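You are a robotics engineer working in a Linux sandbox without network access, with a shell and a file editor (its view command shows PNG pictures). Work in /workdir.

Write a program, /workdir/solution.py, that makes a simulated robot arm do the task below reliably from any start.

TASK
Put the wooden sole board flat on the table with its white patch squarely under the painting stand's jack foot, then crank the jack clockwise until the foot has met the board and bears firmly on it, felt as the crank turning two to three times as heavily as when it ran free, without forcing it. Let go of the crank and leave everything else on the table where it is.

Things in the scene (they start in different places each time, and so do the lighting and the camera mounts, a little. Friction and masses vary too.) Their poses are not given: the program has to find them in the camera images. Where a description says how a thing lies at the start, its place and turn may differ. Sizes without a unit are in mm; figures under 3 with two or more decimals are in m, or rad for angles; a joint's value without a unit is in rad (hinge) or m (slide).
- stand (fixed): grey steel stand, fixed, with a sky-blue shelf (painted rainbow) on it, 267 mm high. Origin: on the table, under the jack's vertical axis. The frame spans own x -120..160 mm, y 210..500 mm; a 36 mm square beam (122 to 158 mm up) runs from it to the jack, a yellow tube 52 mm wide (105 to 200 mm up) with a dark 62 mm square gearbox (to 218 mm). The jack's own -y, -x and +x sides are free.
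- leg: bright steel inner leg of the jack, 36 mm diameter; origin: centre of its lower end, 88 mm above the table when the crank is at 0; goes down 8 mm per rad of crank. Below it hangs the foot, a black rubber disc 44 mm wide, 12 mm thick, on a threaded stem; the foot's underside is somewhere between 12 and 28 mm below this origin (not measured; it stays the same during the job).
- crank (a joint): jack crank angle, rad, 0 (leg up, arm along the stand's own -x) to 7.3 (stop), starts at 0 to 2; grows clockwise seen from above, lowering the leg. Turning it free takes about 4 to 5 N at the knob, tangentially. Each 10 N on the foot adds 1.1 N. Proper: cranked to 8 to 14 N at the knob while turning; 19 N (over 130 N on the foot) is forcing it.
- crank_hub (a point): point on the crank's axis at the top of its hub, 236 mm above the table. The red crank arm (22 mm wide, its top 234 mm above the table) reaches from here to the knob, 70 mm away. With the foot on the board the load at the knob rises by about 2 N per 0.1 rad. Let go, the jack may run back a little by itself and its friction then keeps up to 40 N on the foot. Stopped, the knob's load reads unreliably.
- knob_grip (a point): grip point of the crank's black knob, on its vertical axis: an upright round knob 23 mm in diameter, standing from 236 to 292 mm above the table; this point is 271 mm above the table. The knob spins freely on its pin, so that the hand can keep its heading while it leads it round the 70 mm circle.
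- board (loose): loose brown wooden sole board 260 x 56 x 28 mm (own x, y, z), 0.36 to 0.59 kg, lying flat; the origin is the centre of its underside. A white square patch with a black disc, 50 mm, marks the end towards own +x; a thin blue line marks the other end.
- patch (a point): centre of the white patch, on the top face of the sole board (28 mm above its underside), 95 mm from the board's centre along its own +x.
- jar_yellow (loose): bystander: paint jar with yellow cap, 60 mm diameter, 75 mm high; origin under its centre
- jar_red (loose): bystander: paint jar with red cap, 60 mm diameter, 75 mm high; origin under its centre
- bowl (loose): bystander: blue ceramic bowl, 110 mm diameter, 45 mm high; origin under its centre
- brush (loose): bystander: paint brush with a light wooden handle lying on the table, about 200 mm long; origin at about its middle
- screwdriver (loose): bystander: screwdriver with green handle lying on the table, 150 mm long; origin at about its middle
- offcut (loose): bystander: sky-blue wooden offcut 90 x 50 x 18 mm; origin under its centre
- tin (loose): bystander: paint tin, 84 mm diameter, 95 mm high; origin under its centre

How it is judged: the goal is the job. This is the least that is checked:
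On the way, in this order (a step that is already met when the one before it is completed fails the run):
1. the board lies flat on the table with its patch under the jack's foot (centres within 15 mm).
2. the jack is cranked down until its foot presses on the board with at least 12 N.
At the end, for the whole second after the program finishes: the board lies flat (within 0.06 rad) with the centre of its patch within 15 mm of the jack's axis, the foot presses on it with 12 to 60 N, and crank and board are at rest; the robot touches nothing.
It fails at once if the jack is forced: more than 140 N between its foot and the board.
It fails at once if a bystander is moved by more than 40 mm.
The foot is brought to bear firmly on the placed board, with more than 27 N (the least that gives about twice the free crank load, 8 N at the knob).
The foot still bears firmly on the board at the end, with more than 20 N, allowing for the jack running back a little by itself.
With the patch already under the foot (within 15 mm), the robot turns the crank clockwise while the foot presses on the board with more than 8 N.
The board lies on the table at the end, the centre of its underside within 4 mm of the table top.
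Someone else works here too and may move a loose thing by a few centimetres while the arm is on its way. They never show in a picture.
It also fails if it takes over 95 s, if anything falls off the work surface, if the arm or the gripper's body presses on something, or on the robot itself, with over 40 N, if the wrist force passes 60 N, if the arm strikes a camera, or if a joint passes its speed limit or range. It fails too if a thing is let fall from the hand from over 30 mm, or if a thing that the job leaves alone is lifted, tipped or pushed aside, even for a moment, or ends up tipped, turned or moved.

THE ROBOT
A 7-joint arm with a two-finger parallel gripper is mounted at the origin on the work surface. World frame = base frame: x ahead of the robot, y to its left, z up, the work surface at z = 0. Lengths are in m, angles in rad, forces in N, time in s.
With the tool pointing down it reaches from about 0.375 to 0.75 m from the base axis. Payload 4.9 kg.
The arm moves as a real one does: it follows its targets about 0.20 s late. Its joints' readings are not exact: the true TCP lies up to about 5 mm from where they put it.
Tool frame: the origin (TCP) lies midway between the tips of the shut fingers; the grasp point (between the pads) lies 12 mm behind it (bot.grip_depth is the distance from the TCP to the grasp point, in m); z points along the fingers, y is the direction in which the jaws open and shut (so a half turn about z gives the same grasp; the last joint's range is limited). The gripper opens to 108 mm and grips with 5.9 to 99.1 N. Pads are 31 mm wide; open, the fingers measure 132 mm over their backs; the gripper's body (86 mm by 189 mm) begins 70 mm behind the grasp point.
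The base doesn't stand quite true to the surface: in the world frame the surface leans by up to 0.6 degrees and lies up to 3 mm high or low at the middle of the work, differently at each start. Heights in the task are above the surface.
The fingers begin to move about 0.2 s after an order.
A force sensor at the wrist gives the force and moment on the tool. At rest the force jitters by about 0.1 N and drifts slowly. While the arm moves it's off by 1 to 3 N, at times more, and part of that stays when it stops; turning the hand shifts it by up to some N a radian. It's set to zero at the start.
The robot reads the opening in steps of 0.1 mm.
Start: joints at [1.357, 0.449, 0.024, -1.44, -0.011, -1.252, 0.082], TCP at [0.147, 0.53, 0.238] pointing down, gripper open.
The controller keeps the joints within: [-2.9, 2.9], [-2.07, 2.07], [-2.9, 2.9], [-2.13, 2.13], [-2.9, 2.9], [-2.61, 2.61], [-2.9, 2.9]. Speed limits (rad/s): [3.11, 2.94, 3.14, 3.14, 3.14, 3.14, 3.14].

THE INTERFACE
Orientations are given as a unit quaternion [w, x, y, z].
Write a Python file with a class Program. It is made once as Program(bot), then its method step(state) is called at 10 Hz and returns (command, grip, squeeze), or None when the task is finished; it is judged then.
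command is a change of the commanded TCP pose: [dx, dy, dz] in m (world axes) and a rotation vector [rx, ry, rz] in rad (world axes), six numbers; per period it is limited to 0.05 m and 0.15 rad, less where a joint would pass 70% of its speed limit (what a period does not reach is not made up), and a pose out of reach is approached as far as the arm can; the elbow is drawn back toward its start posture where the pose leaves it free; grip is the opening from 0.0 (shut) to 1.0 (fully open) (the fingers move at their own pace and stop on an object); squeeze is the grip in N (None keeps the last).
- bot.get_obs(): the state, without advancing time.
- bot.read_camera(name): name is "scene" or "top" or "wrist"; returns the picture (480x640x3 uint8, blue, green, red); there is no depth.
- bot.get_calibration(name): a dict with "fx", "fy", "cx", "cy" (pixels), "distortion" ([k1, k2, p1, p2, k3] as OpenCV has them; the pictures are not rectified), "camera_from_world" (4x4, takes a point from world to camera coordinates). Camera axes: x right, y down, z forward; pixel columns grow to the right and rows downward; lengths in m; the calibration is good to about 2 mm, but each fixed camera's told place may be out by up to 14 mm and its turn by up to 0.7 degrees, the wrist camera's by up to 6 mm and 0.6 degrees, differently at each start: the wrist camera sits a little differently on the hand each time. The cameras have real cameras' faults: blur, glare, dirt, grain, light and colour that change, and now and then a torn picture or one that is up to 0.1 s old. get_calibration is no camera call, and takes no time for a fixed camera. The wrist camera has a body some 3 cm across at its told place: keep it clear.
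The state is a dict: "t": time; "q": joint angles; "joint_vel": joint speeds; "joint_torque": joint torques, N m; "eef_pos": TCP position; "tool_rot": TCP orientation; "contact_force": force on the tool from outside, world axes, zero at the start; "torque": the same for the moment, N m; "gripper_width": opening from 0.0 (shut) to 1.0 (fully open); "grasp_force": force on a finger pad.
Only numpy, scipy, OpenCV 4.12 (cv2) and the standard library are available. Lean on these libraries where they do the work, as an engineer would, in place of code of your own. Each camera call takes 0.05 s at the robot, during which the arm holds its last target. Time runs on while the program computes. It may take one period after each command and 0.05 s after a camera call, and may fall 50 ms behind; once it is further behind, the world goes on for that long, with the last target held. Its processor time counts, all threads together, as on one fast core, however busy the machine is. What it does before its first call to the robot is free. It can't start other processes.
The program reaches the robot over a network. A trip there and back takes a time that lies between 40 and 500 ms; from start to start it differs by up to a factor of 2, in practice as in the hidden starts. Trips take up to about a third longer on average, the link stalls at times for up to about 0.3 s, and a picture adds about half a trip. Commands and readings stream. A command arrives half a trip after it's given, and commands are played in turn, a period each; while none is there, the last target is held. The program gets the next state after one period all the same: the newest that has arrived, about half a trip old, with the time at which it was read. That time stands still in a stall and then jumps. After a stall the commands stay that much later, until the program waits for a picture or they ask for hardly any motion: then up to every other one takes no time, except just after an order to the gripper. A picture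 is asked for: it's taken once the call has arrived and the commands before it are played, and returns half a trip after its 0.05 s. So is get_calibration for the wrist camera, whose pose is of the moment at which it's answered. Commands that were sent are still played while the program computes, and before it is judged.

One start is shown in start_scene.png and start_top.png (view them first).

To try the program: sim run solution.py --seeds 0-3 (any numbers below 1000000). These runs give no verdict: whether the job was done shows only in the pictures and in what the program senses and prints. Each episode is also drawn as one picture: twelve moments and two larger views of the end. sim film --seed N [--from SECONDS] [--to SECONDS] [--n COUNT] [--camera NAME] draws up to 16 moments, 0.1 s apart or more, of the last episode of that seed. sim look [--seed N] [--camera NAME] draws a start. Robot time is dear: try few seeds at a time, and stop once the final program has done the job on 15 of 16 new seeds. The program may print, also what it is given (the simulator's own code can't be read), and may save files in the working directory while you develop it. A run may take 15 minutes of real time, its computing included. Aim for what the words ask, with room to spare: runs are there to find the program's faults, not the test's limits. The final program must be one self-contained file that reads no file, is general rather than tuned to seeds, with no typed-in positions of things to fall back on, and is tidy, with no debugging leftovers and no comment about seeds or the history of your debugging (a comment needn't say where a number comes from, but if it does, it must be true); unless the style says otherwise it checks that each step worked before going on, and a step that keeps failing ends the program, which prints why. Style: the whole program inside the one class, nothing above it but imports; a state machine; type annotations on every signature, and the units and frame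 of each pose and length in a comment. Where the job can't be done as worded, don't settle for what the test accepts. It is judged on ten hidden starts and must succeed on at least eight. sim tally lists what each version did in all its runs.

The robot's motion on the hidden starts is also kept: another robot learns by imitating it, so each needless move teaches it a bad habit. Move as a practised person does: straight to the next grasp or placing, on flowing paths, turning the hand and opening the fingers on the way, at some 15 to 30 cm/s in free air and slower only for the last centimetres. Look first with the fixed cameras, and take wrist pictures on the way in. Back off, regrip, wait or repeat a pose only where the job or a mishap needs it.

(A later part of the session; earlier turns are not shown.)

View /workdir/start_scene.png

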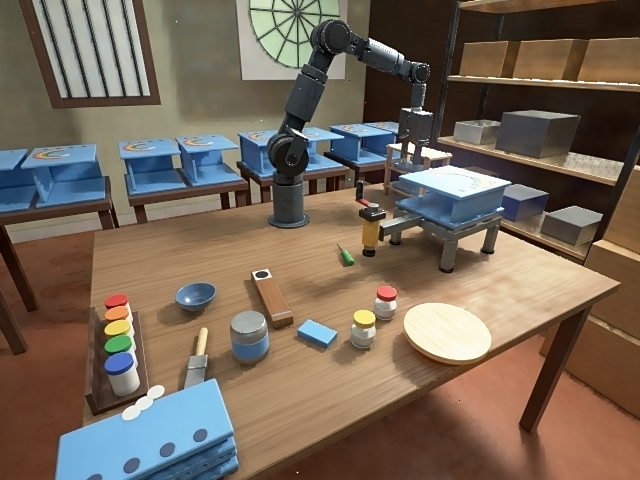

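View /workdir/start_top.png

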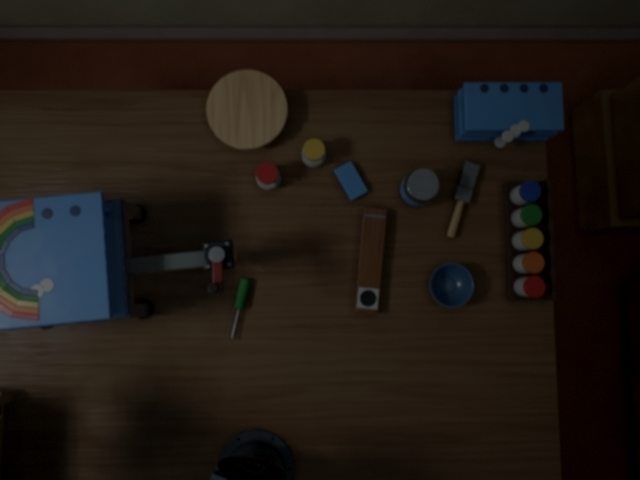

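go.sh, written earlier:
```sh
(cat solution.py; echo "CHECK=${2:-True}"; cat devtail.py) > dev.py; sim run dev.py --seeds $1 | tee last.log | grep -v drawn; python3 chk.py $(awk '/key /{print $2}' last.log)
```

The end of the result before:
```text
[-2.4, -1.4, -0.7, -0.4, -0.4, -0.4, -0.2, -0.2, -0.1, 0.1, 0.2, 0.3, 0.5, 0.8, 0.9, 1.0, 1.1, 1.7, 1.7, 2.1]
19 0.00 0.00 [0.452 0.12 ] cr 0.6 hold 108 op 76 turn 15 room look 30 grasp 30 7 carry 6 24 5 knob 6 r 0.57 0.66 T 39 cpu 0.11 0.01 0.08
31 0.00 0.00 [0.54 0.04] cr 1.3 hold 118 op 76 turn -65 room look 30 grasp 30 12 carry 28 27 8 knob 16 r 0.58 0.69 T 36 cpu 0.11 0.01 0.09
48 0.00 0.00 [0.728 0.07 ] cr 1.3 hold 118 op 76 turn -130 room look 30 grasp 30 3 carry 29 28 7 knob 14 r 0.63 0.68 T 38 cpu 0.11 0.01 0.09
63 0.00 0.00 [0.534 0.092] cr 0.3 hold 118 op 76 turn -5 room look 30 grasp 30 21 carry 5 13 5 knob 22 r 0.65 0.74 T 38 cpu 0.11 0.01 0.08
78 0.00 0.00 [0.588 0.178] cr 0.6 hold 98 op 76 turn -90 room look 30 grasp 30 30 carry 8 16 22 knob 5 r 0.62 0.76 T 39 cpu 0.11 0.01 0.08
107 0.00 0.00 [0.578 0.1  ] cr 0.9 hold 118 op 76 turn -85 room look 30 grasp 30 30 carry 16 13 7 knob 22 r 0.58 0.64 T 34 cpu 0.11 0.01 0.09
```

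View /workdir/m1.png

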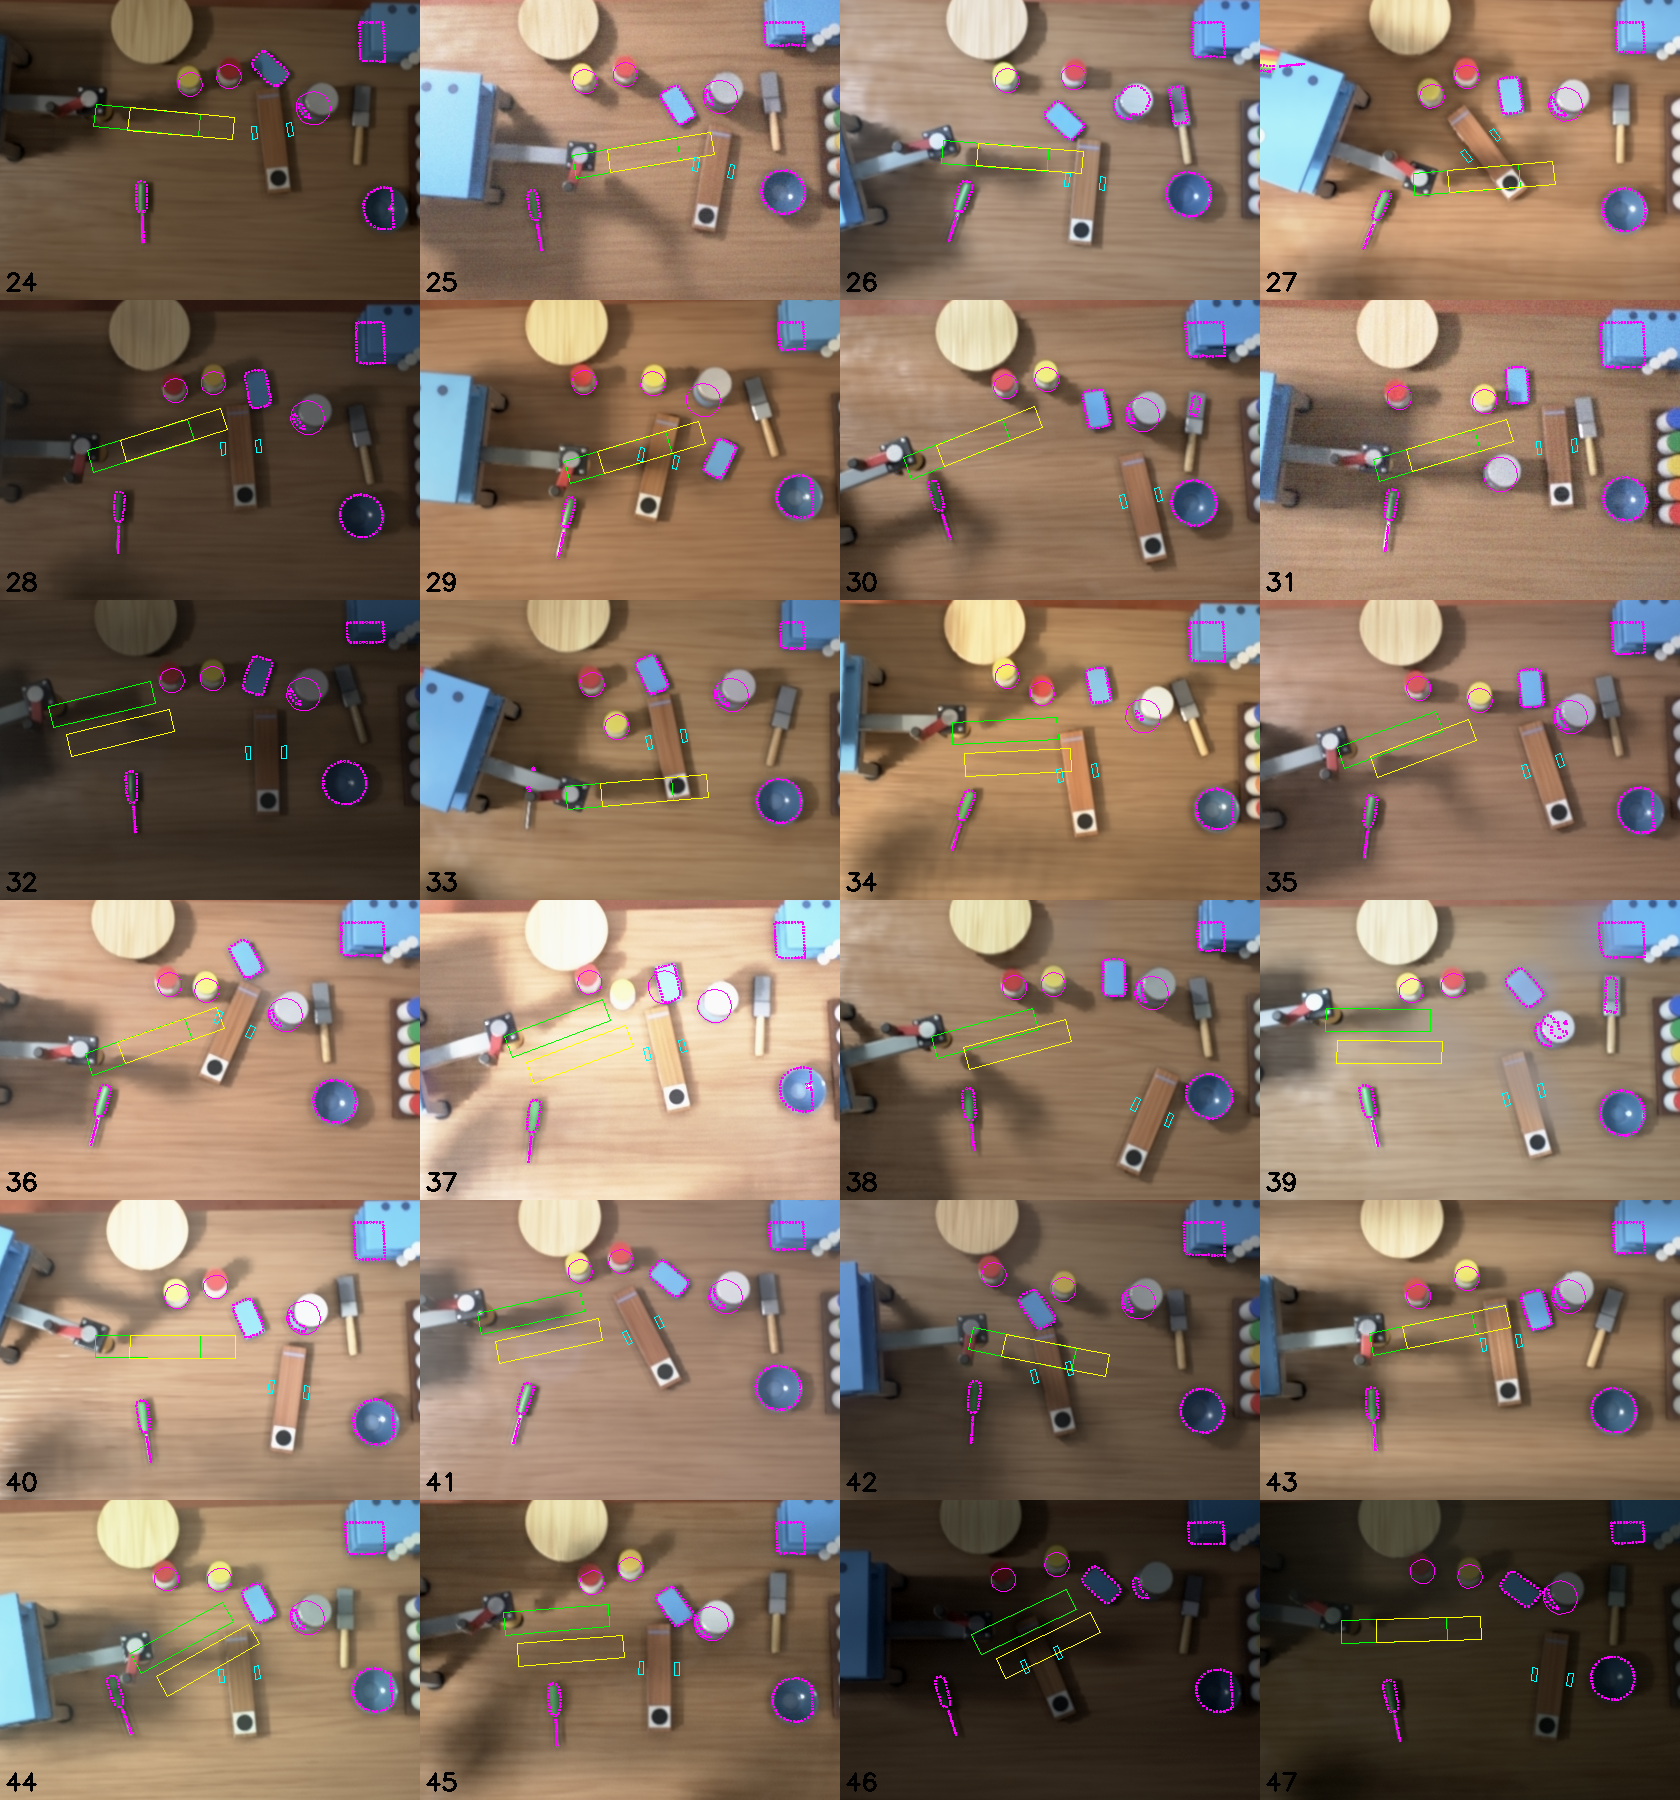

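```bash
cd /workdir && cat solution.py; cat go.sh; sim tally
```

```text
from collections.abc import Callable, Generator, Sequence
from itertools import product
from typing import Any

import cv2
import numpy as np
from scipy.optimize import least_squares
from scipy.spatial.transform import Rotation


class Program:
    """Puts the sole board's patch under the jack and cranks the foot down on it.

    A state machine: each state is a generator that yields one hand pose per
    period and returns the name of the next state.

    Lengths are in m, angles in rad, forces in N, in the world frame, unless a
    comment says otherwise.
      pose      [x, y, z, heading] of the TCP, tool down; heading is that of tool x
      waypoint  a pose, then the speed on the way to it (m/s) and its corner radius
      hand frame  origin at the TCP, x along the heading (camera side), z up
      jack      [x, y, table z, heading of the stand's own x, heading of the crank arm]
      board     [x, y of the patch, table z, heading from the patch to the blue line]
      post      an upright cylinder to keep clear of: [x, y, radius, low z, high z, group]
      view      (BGR picture as floats, 3x4 matrix from world points to pixels)
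    """

    Array = np.ndarray
    View = tuple[np.ndarray, np.ndarray]
    State = Generator[np.ndarray, None, str]
    Motion = Generator[np.ndarray, None, bool]

    PERIOD = 0.1  # s
    TRIES = 3  # failures of one kind that end the program

    # The things, m; heights are above the table.
    BOARD_WIDTH, BOARD_TOP, BOARD_HALF_LENGTH = 0.056, 0.028, 0.130
    PATCH_TO_CENTRE, PATCH_TO_LINE = 0.095, 0.207
    HUB_Z, KNOB_Z, KNOB_WIDTH, CRANK_RADIUS = 0.236, 0.271, 0.023, 0.070

    # The hand, m and N.
    FULL_OPENING, OPENING = 0.108, 0.076
    BOARD_SQUEEZE, KNOB_SQUEEZE = 80.0, 35.0
    REACH = (0.39, 0.75)  # TCP from the base axis
    CRANK_REACH = 0.72  # further out, at the knob's height, the elbow is nearly straight
    WRIST_TO_TCP = 0.48
    EASY_TWIST, MOST_TWIST = 2.27, 2.5  # rad of heading from outwards, short of the last joint's limit

    # TCP heights above the table, m.
    JACK_LOOK_Z, BOARD_LOOK_Z = 0.335, 0.140
    GRASP_Z = 0.016  # shallow, so that the gripper's body stays above the tin
    CARRY_LIFT = 0.115  # the board's underside clears the tin
    LEAN_FROM_Z = 0.22  # the hand only changes its lean above the gearbox
    SLIDE_LIFT = 0.008  # the board's top clears the lowest foot

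    # Motion.
    FAST, SLOW = 0.28, 0.07  # m/s
    ACCELERATION = 0.6  # m/s^2
    METRIC = np.array([1.0, 1.0, 1.0, 0.22])  # m of path per m and per rad of heading
    BUMP = 18.0  # N: a change of force that stops a move

    # The crank, rad of crank angle and N at the knob.
    FIRST_CONTACT, LAST_CONTACT = 4.0, 6.0  # where the foot can meet the board
    LEAD = 0.14  # how far the command may run ahead of the crank there
    STIFF_LEAD = 0.042  # the same from LAST_CONTACT on, where the load can rise far more steeply
    SAG = 0.025  # how far the arm stays behind its command under the final load
    LOAD_SLOPE = 31.0  # N/rad, as the wrist feels it with the foot on the board
    LOAD_RATIO = 2.4  # final load over free load
    LOAD_LIMIT = 15.0

    HAND_ROW = 228  # wrist pictures show the hand from this row down

    # Mixes of blue, green and red.
    BRIGHT = np.array([1.0, 1.0, 1.0]) / 3
    BLUE = np.array([1.0, 0.0, -1.0])
    RED = np.array([0.0, -1.0, 1.0])
    YELLOW = np.array([-1.0, 1.0, 0.0])

    # Rectified pictures: world x, y of the first cell (m), cells along x and y, cell size (m).
    MAP_ORIGIN, MAP_SHAPE, MAP_CELL = np.array([0.22, -0.60]), (340, 500), 0.002

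    def __init__(self, bot: Any) -> None:
        self.bot = bot
        self.states: dict[str, Callable[[], Program.State]] = {
            "survey": self.survey,
            "look at jack": self.look_at_jack,
            "look at board": self.look_at_board,
            "reach for board": self.reach_for_board,
            "grip board": self.grip_board,
            "carry board": self.carry_board,
            "set board down": self.set_board_down,
            "grip knob": self.grip_knob,
            "crank": self.crank,
            "let go": self.let_go,
        }
        self.running = self.survey()
        self.failures: dict[str, int] = {}
        self.obs: dict[str, Any] = {}
        self.target = np.zeros(4)  # the commanded pose
        self.lean = self.wanted_lean = 0.0  # rad about the jaw axis, fingers towards the heading
        self.opening = self.FULL_OPENING  # commanded, m
        self.squeeze = self.BOARD_SQUEEZE  # commanded, N
        self.wrist_calibration: dict[str, Any] = {}
        self.tool_from_camera = np.eye(4)  # the wrist camera's mount, m
        self.jack = np.zeros(5)
        self.turned = 1.0  # crank angle last known; at first the middle of where it may start
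        self.board = np.zeros(4)
        self.bystanders = np.zeros((0, 6))  # posts, from the fixed camera
        self.near_jack = np.zeros((0, 6))  # posts, from the wrist camera
        self.near_board = np.zeros((0, 6))
        self.aim = np.zeros(2)  # x, y where the patch is to lie
        self.hold = 0.0  # m from the patch to the TCP, along the held board
        self.grip_z = 0.0  # TCP z at which the board was gripped, m
        self.rest_force = np.zeros(3)  # the sensor's reading with an empty hand

    def step(self, state: dict[str, Any]) -> tuple[Array, float, float] | None:
        if not self.obs:
            self.target = self.pose_of(state)
        self.obs = state
        while True:
            try:
                pose = next(self.running)
                break
            except StopIteration as finished:
                if finished.value == "end":
                    return None
                self.running = self.states[finished.value]()
        change = pose - self.target
        change /= max(1.0, np.linalg.norm(change[:3]) / 0.04, abs(change[3]) / 0.14)
        before = self.attitude()
        self.target = self.target + change
        if self.target[2] > self.LEAN_FROM_Z:
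            self.lean += np.clip(self.wanted_lean - self.lean, -0.025, 0.025)
        command = np.r_[change[:3], (self.attitude() * before.inv()).as_rotvec()]
        return command, self.opening / self.FULL_OPENING, self.squeeze

    def attitude(self) -> Rotation:
        """World from hand frame, as commanded."""
        return Rotation.from_euler("ZY", [self.target[3], -self.lean])

    def retry(self, reason: str, state: str) -> str:
        """The state to go on with after a failure, or the end if it keeps failing."""
        self.failures[reason] = self.failures.get(reason, 0) + 1
        if self.failures[reason] >= self.TRIES:
            return self.give_up(reason)
        print(f"Trying again: {reason}.")
        return state

    @staticmethod
    def give_up(reason: str) -> str:
        print(f"Giving up: {reason}.")
        return "end"

    # ------------------------------------------------------------------ states

    def survey(self) -> State:
        """Finds the jack, the board and the bystanders with the fixed cameras."""
        self.wrist_calibration = self.bot.get_calibration("wrist")
        self.tool_from_camera = np.linalg.inv(
            self.wrist_calibration["camera_from_world"] @ self.world_from_tool(self.obs))
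        top = self.take_view("top")
        jack, board = self.find_jack(top), self.find_board(top)
        if jack is None or board is None:
            scene = self.take_view("scene")
            jack = self.find_jack(scene) if jack is None else jack
            board = self.find_board(scene) if board is None else board
        if jack is None or board is None:
            yield from self.wait(2)
            return self.retry("the fixed cameras don't show both jack and board", "survey")
        self.jack, self.board = jack, board
        self.bystanders = self.find_bystanders(top)
        return "look at jack"

    def look_at_jack(self) -> State:
        """Passes over the jack on the way to the board and measures it from close by."""
        self.opening = self.FULL_OPENING
        heading = 0.75 * self.board[3] + 0.25 * self.target[3]
        stand_off = np.clip(np.linalg.norm(self.jack[:2]) - 0.42, 0.03, 0.075)
        across = self.direction(heading + np.pi / 2)
        aside = 0.04 * np.sign((self.board[:2] - self.jack[:2]) @ across)
        spot = self.jack[:2] - stand_off * self.direction(heading) + aside * across
        look = np.r_[spot, self.JACK_LOOK_Z, heading]
        if not (yield from self.follow(self.plan_high_route(look), tolerance=0.03)):
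            return self.retry("the hand doesn't get over the jack", "look at jack")
        self.calibrate_wrist(self.take_view("wrist"))
        yield from self.follow(np.array([self.waypoint(look)] * 2), tolerance=0.003)
        view = self.take_view("wrist")
        jack = self.find_jack(view, self.jack)
        if jack is None:
            return self.retry("the wrist camera doesn't show the jack", "look at jack")
        shift = jack[:2] - self.jack[:2]  # takes out the fixed camera's error
        self.board[:2] += shift
        self.bystanders[:, :2] += shift
        self.jack, self.aim = jack, jack[:2].copy()
        self.near_jack = self.find_bystanders(view, self.HAND_ROW)
        return "look at board"

    def look_at_board(self) -> State:
        """Comes down towards the board and measures where it lies now."""
        self.opening = self.OPENING
        if not (yield from self.follow(self.plan_board_look())):
            return self.retry("the hand doesn't get over the board", "look at board")
        view = self.take_view("wrist")
        board = self.find_board(view, self.board)
        if board is None:
            rough = self.find_board(view, self.board, refine=False)
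            self.board = self.board if rough is None else rough
            return self.retry("the wrist camera doesn't show the whole board", "look at board")
        self.board = board
        self.near_board = self.find_blue_and_green(view, self.HAND_ROW)
        return "reach for board"

    def reach_for_board(self) -> State:
        route, self.opening = self.plan_grasp()
        if not (yield from self.follow(route)):
            yield from self.rise(0.04)
            return self.retry("the fingers met something beside the board", "look at board")
        self.hold = float((self.target[:2] - self.board[:2]) @ self.direction(self.board[3]))
        self.grip_z = self.target[2]
        return "grip board"

    def grip_board(self) -> State:
        """Shuts the fingers, and reads from the blue line where they hold the board."""
        self.squeeze = self.BOARD_SQUEEZE
        held = yield from self.shut_on(self.BOARD_WIDTH)
        if held:
            self.hold = self.measure_hold() or self.hold
        if not held or not 0.09 < self.hold < 0.145:
            yield from self.open_to(self.OPENING)
            yield from self.rise(0.04)
            return self.retry("the board isn't held near its middle", "look at board")
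        off_centre = np.linalg.norm(self.patch_in_hand() - self.aim)
        return "carry board" if off_centre > 0.03 else "set board down"

    def carry_board(self) -> State:
        """Lifts the board over the bystanders and slides its patch in under the foot."""
        route = self.plan_carry()
        if route is None:
            yield from self.let_go()
            return self.give_up("there is no clear way to bring the board under the foot")
        self.aim = route[-1, :2] - self.hold * self.direction(route[-1, 3])
        if not (yield from self.follow(route, tolerance=0.002)):
            yield from self.follow(self.way_back(route), np.inf)
            yield from self.open_to(self.OPENING)
            yield from self.rise(self.CARRY_LIFT)
            return self.retry("the board doesn't get to the jack", "look at jack")
        if not self.holds(self.BOARD_WIDTH):
            return self.give_up("the board slipped out of the hand")
        return "set board down"

    def set_board_down(self) -> State:
        """Lowers the board until the table bears it, lets go and checks where it lies."""
        error = self.aim - self.patch_in_hand()
        if np.linalg.norm(error) > 0.004:
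            centred = np.r_[self.target[:2] + error, self.grip_z + 0.004, self.target[3]]
            yield from self.follow(np.array([self.waypoint(self.target),
                                             self.waypoint(centred, self.SLOW)]), tolerance=0.002)
        if not (yield from self.lower_to_table()):
            return self.give_up("the board doesn't come down on the table")
        yield from self.open_to(self.OPENING)
        self.hold = self.measure_hold() or self.hold
        if np.linalg.norm(self.patch_in_hand() - self.aim) > 0.005:
            self.grip_z = self.target[2]
            return self.retry("the patch isn't squarely under the foot", "grip board")
        return "grip knob"

    def grip_knob(self) -> State:
        self.squeeze = self.KNOB_SQUEEZE
        heading, self.wanted_lean = self.plan_crank_attitude()
        if (yield from self.follow(self.plan_knob_approach(heading), tolerance=0.002)):
            self.rest_force = np.array(self.obs["contact_force"])
            if (yield from self.shut_on(self.KNOB_WIDTH)):
                return "crank"
        return (yield from self.look_for_knob_again())

    def look_for_knob_again(self) -> State:
        yield from self.open_to(self.OPENING)
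        yield from self.rise(self.JACK_LOOK_Z - self.target[2])
        yield from self.wait(2)
        jack = self.find_jack(self.take_view("wrist"), self.jack)
        self.jack = self.jack if jack is None else jack
        return self.retry("the knob isn't between the fingers", "grip knob")

    def crank(self) -> State:
        """Leads the knob round clockwise until it turns LOAD_RATIO times as heavily as when free.

        Where the foot can meet the board, the command runs only so far ahead of the crank
        that the load it may still add is less than the rise that is wanted.
        """
        arm = self.unit(self.target[:2] - self.jack[:2])
        commanded = self.turned = self.crank_angle(self.jack)
        zero = np.arctan2(arm[1], arm[0]) + commanded  # the arm's heading at crank angle 0
        centre = self.target[:3] - np.r_[self.CRANK_RADIUS * arm, 0.0]
        speed = 0.0  # rad/s
        history: list[tuple[float, float]] = []  # crank angle and load
        for _ in range(300):
            arm = self.unit(self.obs["eef_pos"][:2] - centre[:2])
            self.turned += self.wrap(zero - self.turned - np.arctan2(arm[1], arm[0]))
            force = self.obs["contact_force"] - self.rest_force
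            load = force[1] * arm[0] - force[0] * arm[1]
            history.append((self.turned, load))
            if not self.holds(self.KNOB_WIDTH):
                self.jack[4] = np.arctan2(arm[1], arm[0])
                return (yield from self.look_for_knob_again())
            if load > self.LOAD_LIMIT or np.linalg.norm(force) > 35.0:
< truncated lines 306-795 >
...  pose = self.pose_of(self.bot.get_obs())
            colours = self.sample(view, self.placed(strip, pose[:3], pose[3]))
            blue = np.median((colours @ self.BLUE).reshape(len(ahead), -1), axis=1)
            blue = np.convolve(blue, np.ones(7) / 7, "same")
            ridge = blue[16:-16] - np.maximum(blue[:-32], blue[32:])
            if ridge.max() > 10.0:
                crest = np.abs(np.arange(len(ridge)) - ridge.argmax()) <= 8
                line = np.average(ahead[16:-16], weights=crest * np.maximum(ridge - ridge.max() / 2, 0))
                return self.PATCH_TO_LINE - line / 1000
        return None

    def find_round_things(self, view: View, last_row: int) -> Array:
        """Posts for the jars and the tin, found by their red and yellow caps and its grey lid."""
        greyness = -np.abs(view[0] - view[0][..., ::-1])
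        circle = self.ring_edge((0, 0, 0), 1000, 24, self.BRIGHT)[:, :3]  # of radius 1
        kinds = ((view, self.RED, 0.026, 0.031, 0.075),  # with top's radius, radius, height
                 (view, self.YELLOW, 0.026, 0.031, 0.075),
                 ((greyness, view[1]), 1.5 * self.BRIGHT, 0.042, 0.043, 0.095))
        posts = []
        for source, colour, top, radius, height in kinds:
            # Overexposed wood is mottled red and yellow: a cap must outdo the table, not just its rim.
            wood = np.percentile(source[0][:last_row:4, ::4] @ colour, 90)
            least = 1.25 * wood if source is view else -np.inf
            discs = self.find_discs(source, height, top, top + 0.012, colour, 14)
            centres = np.c_[discs[:, :2], np.full(len(discs), height)]
            in_sight = self.project(view[1], centres)[:, 1] < last_row - 20
            for centre in centres[in_sight & self.on_open_table(view, centres)]:
                rings = centre + np.multiply.outer([top - 0.008, top + 0.008], circle)
                inner, outer = self.sample(source, rings) @ colour
                step = np.percentile(inner, 15) - np.percentile(outer, 65)
                if step > 4 + 0.035 * self.sample(view, rings[0]).mean() and np.median(inner) > least:
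                    posts.append((*centre[:2], radius, 0.0, height, 10 + len(posts)))
        return np.array(posts).reshape(-1, 6)

    def find_blue_and_green(self, view: View, last_row: int) -> Array:
        """Posts round all that is blue or green: offcut, bowl, tin band and screwdriver."""
        level = 0.014  # m: the height at which outlines are taken
        blue, green, red = cv2.split(cv2.blur(self.rectify(view, level), (3, 3)))
        is_green = green - np.maximum(red, blue) > 0.06 * green + 3
        is_blue = (blue - red > 0.1 * blue + 5) & ~is_green
        posts = [np.zeros((0, 6))]
        for mask, height in ((is_green, 0.028), (is_blue, 0.045)):
            blobs = cv2.morphologyEx(mask.astype(np.uint8), cv2.MORPH_OPEN, np.ones((4, 4), np.uint8))
            for outline in cv2.findContours(blobs, cv2.RETR_EXTERNAL, cv2.CHAIN_APPROX_NONE)[0]:
                points = self.MAP_ORIGIN + self.MAP_CELL * outline[::4, 0, ::-1]
                points = np.c_[points, np.full(len(points), level)]
                in_sight = self.project(view[1], points)[:, 1] < last_row
                points = points[in_sight]
                if mask is is_blue:
                    points = points[self.on_open_table(view, points)]
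                elif in_sight.all() and len(points) > 14:
                    points = np.vstack([points, self.find_shaft(view, points)])
                kind = [0.002, 0.0, height, 40 + len(posts)]
                posts.append(np.c_[points[:, :2], np.tile(kind, (len(points), 1))])
        return np.vstack(posts)

    def find_bystanders(self, view: View, last_row: int = 480) -> Array:
        return np.vstack([self.find_round_things(view, last_row), self.find_blue_and_green(view, last_row)])

    def find_shaft(self, view: View, handle: Array) -> Array:
        """World points along the screwdriver's steel shaft, from its handle's outline; none if hidden."""
        centre = handle[:, :2].mean(axis=0)
        axis = np.linalg.svd(handle[:, :2] - centre)[2][0]
        either_end = np.add.outer([0, np.pi], np.linspace(-0.15, 0.15, 11)).ravel()
        turns = np.arctan2(axis[1], axis[0]) + either_end
        along = range(50, 111, 6)  # mm from the handle's middle
        shaft = self.grid(along, [0], 10)
        steel = self.contrast(view, centre, turns, shaft, self.grid(along, (-10, 10), 10), self.BLUE)
        if steel.max() < 0.4:
            return np.zeros((0, 3))
        return self.placed(shaft, np.r_[centre, 0.0], turns[steel.argmax()])

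    def on_open_table(self, view: View, points: Array) -> Array:
        """Which world points are seen in the picture, and are neither stand nor board."""
        free = np.ones(view[0].shape[:2], np.uint8)
        posts = self.stand_posts()
        for group in np.unique(posts[:, 5]):
            corners = [(x + dx * radius, y + dy * radius, z)
                       for x, y, radius, low, high, _ in posts[posts[:, 5] == group]
                       for dx, dy, z in product((-1.1, 1.1), (-1.1, 1.1), (low, high))]
            outline = cv2.convexHull(self.project(view[1], np.array(corners)).astype(np.int32))
            cv2.fillConvexPoly(free, outline, 0)
        board = self.placed(self.grid((-35, 225), (-28, 28), 28), self.board[:3], self.board[3])
        cv2.fillConvexPoly(free, cv2.convexHull(self.project(view[1], board).astype(np.int32)), 0)
        column, row = self.project(view[1], points).round().astype(int).T
        inside = (column >= 0) & (column < free.shape[1]) & (row >= 0) & (row < free.shape[0])
        return inside & (free[row * inside, column * inside] > 0)

    def find_discs(self, view: View, height: float, radius: float, rim: float, colour: Array,
                   count: int, near: Array | None = None) -> Array:
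        """[x, y, strength] of the discs at a height that have more of a colour than their rim."""
        flat = self.rectify(view, height) @ colour.astype(np.float32)
        reach = int(rim / self.MAP_CELL) + 1
        distance = np.hypot(*np.mgrid[-reach:reach + 1, -reach:reach + 1]) * self.MAP_CELL
        inner, outer = distance < radius - 0.001, (distance > radius + 0.001) & (distance < rim)
        strength = cv2.filter2D(flat, -1, inner / inner.sum() - outer / outer.sum())
        row, column = np.nonzero(strength == cv2.dilate(strength, np.ones((2 * reach + 1,) * 2)))
        discs = np.c_[self.MAP_ORIGIN + self.MAP_CELL * np.c_[row, column], strength[row, column]]
        if near is not None:
            discs = discs[np.linalg.norm(discs[:, :2] - near[:2], axis=1) < 0.1]
        return discs[np.argsort(-discs[:, 2])[:count]]

    def contrast(self, view: View, spot: Array, turns: Array, inner: Array, outer: Array,
                 colour: Array) -> Array:
        """For each turn about a spot, how cleanly (-1 to 1) inner points have more of a colour."""
        points = self.placed(np.vstack([inner, outer]), np.r_[spot, 0.0], turns[:, None])
        values = self.sample(view, points) @ colour
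        a, b = values[:, :len(inner)], values[:, len(inner):]
        step = a.mean(axis=1) - b.mean(axis=1)
        return step / np.sqrt(step ** 2 + 2 * a.var(axis=1) + 2 * b.var(axis=1) + 25.0)

    def fit_edges(self, picture: Array, edges: Array, pixels: Callable[[Array, Array], Array],
                  prior: Array, spread: Array, reaches: Sequence[int],
                  start: Array | None = None) -> tuple[float, Array]:
        """Fits parameters so that edges lie on a picture's, searching reaches (pixels) each way.

        An edge is [point, tangent, colour], with more of the colour on the tangent's left.
        Returns the share of edges that fit, and the parameters.
        """
        points, tangents, colours = np.hsplit(edges, 3)
        values = prior if start is None else start

        def misses(trial: np.ndarray) -> np.ndarray:
            return np.sum((pixels(trial, points) - found) * normal, axis=1)

        def residuals(trial: np.ndarray) -> np.ndarray:
            miss = misses(trial) / 0.8
            return np.r_[np.sign(miss) * np.sqrt(np.log1p(miss ** 2)), (trial - prior) / spread]

        for reach in reaches:
            at = pixels(values, points)
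            normal = self.unit(pixels(values, points + 0.001 * tangents) - at)[:, ::-1] * [-1, 1]
            offsets = np.arange(-reach, reach + 0.1, 0.25)
            probes = at[:, None] + offsets[:, None] * normal[:, None]
            profile = cv2.remap(picture, probes.astype(np.float32), None, cv2.INTER_CUBIC)
            slope = np.gradient(profile, axis=1) * 4
            strength = 0.3 * np.linalg.norm(slope, axis=2) - np.einsum("nkc,nc->nk", slope, colours)
            found = at + offsets[strength.argmax(axis=1), None] * normal
            values = least_squares(residuals, values, x_scale=spread, method="lm", max_nfev=60).x
        return float(np.mean((np.abs(misses(values)) < 1.2) & (strength.max(axis=1) > 2.0))), values

    def line_edge(self, a: Sequence[float], b: Sequence[float], count: int, colour: Array) -> Array:
        """Edges (m) from a to b (mm)."""
        tangent = self.unit(np.subtract(b, a))
        return np.c_[np.linspace(a, b, count) / 1000, np.tile(np.r_[tangent, colour], (count, 1))]

    def box_edge(self, x: float, half_x: float, half_y: float, z: float, count: int,
                 colour: Array) -> Array:
        """Edges (m) round a level rectangle centred on x (all mm), short of its corners."""
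        signs = ((1, -1), (1, 1), (-1, 1), (-1, -1))
        corners = np.array([(x + half_x * i, half_y * j, z) for i, j in signs])
        return np.vstack([self.line_edge(a + 0.2 * (b - a), b + 0.2 * (a - b), count, colour)
                          for a, b in zip(corners, np.roll(corners, -1, axis=0))])

    @staticmethod
    def ring_edge(centre: Sequence[float], radius: float, count: int, colour: Array) -> Array:
        """Edges (m) round a level circle (mm)."""
        angle = np.linspace(0.0, 2 * np.pi, count, endpoint=False)
        cos, sin, zero = np.cos(angle), np.sin(angle), np.zeros(count)
        return np.c_[(centre + radius * np.c_[cos, sin, zero]) / 1000, -sin, cos, zero,
                     np.tile(colour, (count, 1))]

    def rectify(self, view: View, height: float) -> Array:
        """The level plane at a height, with rows along world x and columns along world y."""
        cell, (x, y) = self.MAP_CELL, self.MAP_ORIGIN
        world_from_cell = np.array([[0, cell, x], [cell, 0, y], [0, 0, height], [0, 0, 1]])
        return cv2.warpPerspective(view[0], view[1] @ world_from_cell, self.MAP_SHAPE[::-1],
                                   flags=cv2.INTER_LINEAR | cv2.WARP_INVERSE_MAP,
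                                   borderMode=cv2.BORDER_REPLICATE)

    def sample(self, view: View, points: Array) -> Array:
        """The colours seen at world points."""
        at = self.project(view[1], points).astype(np.float32).reshape(-1, points.shape[-2], 2)
        colours = cv2.remap(view[0], at, None, cv2.INTER_LINEAR, borderMode=cv2.BORDER_REPLICATE)
        return colours.reshape(points.shape)

    # ---------------------------------------------------------------- geometry

    @staticmethod
    def lens(calibration: dict[str, Any]) -> Array:
        return np.array([[calibration["fx"], 0.0, calibration["cx"]],
                         [0.0, calibration["fy"], calibration["cy"]], [0.0, 0.0, 1.0]])

    @staticmethod
    def project(camera: Array, points: Array) -> Array:
        rays = points @ camera[:, :3].T + camera[:, 3]
        return rays[..., :2] / np.maximum(rays[..., 2:], 0.01)

    @staticmethod
    def world_from_tool(obs: dict[str, Any]) -> Array:
        matrix = np.eye(4)
        matrix[:3, :3] = Rotation.from_quat(obs["tool_rot"], scalar_first=True).as_matrix()
        matrix[:3, 3] = obs["eef_pos"]
        return matrix

    def pose_of(self, obs: dict[str, Any]) -> Array:
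        """The measured pose, its heading within half a turn of the commanded one."""
        matrix = self.world_from_tool(obs)
        turn = self.wrap(np.arctan2(matrix[1, 0], matrix[0, 0]) - self.target[3])
        return np.r_[matrix[:3, 3], self.target[3] + turn]

    @staticmethod
    def grid(xs: Sequence[float], ys: Sequence[float], z: float) -> Array:
        """Points (m) from coordinates in mm."""
        return np.array([(x, y, z) for x in xs for y in ys]) / 1000

    @staticmethod
    def placed(points: Array, origin: Array, heading: float | Array) -> Array:
        """World points from those of a frame with this origin and heading."""
        cos, sin = np.cos(heading), np.sin(heading)
        x, y, z = points.T
        return np.stack(np.broadcast_arrays(cos * x - sin * y, sin * x + cos * y, z), axis=-1) + origin

    @staticmethod
    def direction(heading: float) -> Array:
        return np.array([np.cos(heading), np.sin(heading)])

    @staticmethod
    def unit(vector: Array) -> Array:
        return vector / (np.linalg.norm(vector, axis=-1, keepdims=True) + 1e-12)

    @staticmethod
    def wrap(angle: float | Array) -> float | Array:
        return (angle + np.pi) % (2 * np.pi) - np.pi

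    @staticmethod
    def first_of(option: tuple[Any, ...]) -> float:
        return option[0]
(cat solution.py; echo "CHECK=${2:-True};DUMP=${3:-0}"; cat devtail.py) > dev.py; sim run dev.py --seeds $1 | tee last.log | grep -v drawn; python3 chk.py $(awk '/key /{print $2}' last.log)
version 1, probe.py: 2 runs, on seeds 0-1; peak wrist force 0 N, highest fall 0 mm, largest shift of a thing to be left alone 0 mm
version 2, p2.py: 4 runs, on seeds 0-3; peak wrist force 1 N, highest fall 0 mm, largest shift of a thing to be left alone 0 mm
version 3, dev.py: 2 runs, on seeds 0-1; peak wrist force 22 N, highest fall 0 mm, largest shift of a thing to be left alone 0 mm
version 4, dev.py: 4 runs, on seeds 2-3,19,100; peak wrist force 43 N, highest fall 0 mm, largest shift of a thing to be left alone 0 mm
version 5, dev.py: 4 runs, on seeds 2,19,48,60; peak wrist force 37 N, highest fall 0 mm, largest shift of a thing to be left alone 0 mm
version 6, dev.py: 3 runs, on seeds 13,48,60; peak wrist force 20 N, highest fall 0 mm, largest shift of a thing to be left alone 0 mm
version 7, dev.py: 8 runs, on seeds 1000-1007; peak wrist force 20 N, highest fall 0 mm, largest shift of a thing to be left alone 0 mm
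version 8, solution.py: 8 runs, on seeds 2000-2007; peak wrist force 61 N, highest fall 0 mm, largest shift of a thing to be left alone 0 mm
version 9, dev.py: 3 runs, on seeds 2002,2004,2006; peak wrist force 39 N, highest fall 0 mm, largest shift of a thing to be left alone 0 mm
version 10, dev2.py: 1 runs, on seeds 2003; peak wrist force 1 N, highest fall 0 mm, largest shift of a thing to be left alone 0 mm
The program as it stands hasn't run.
```

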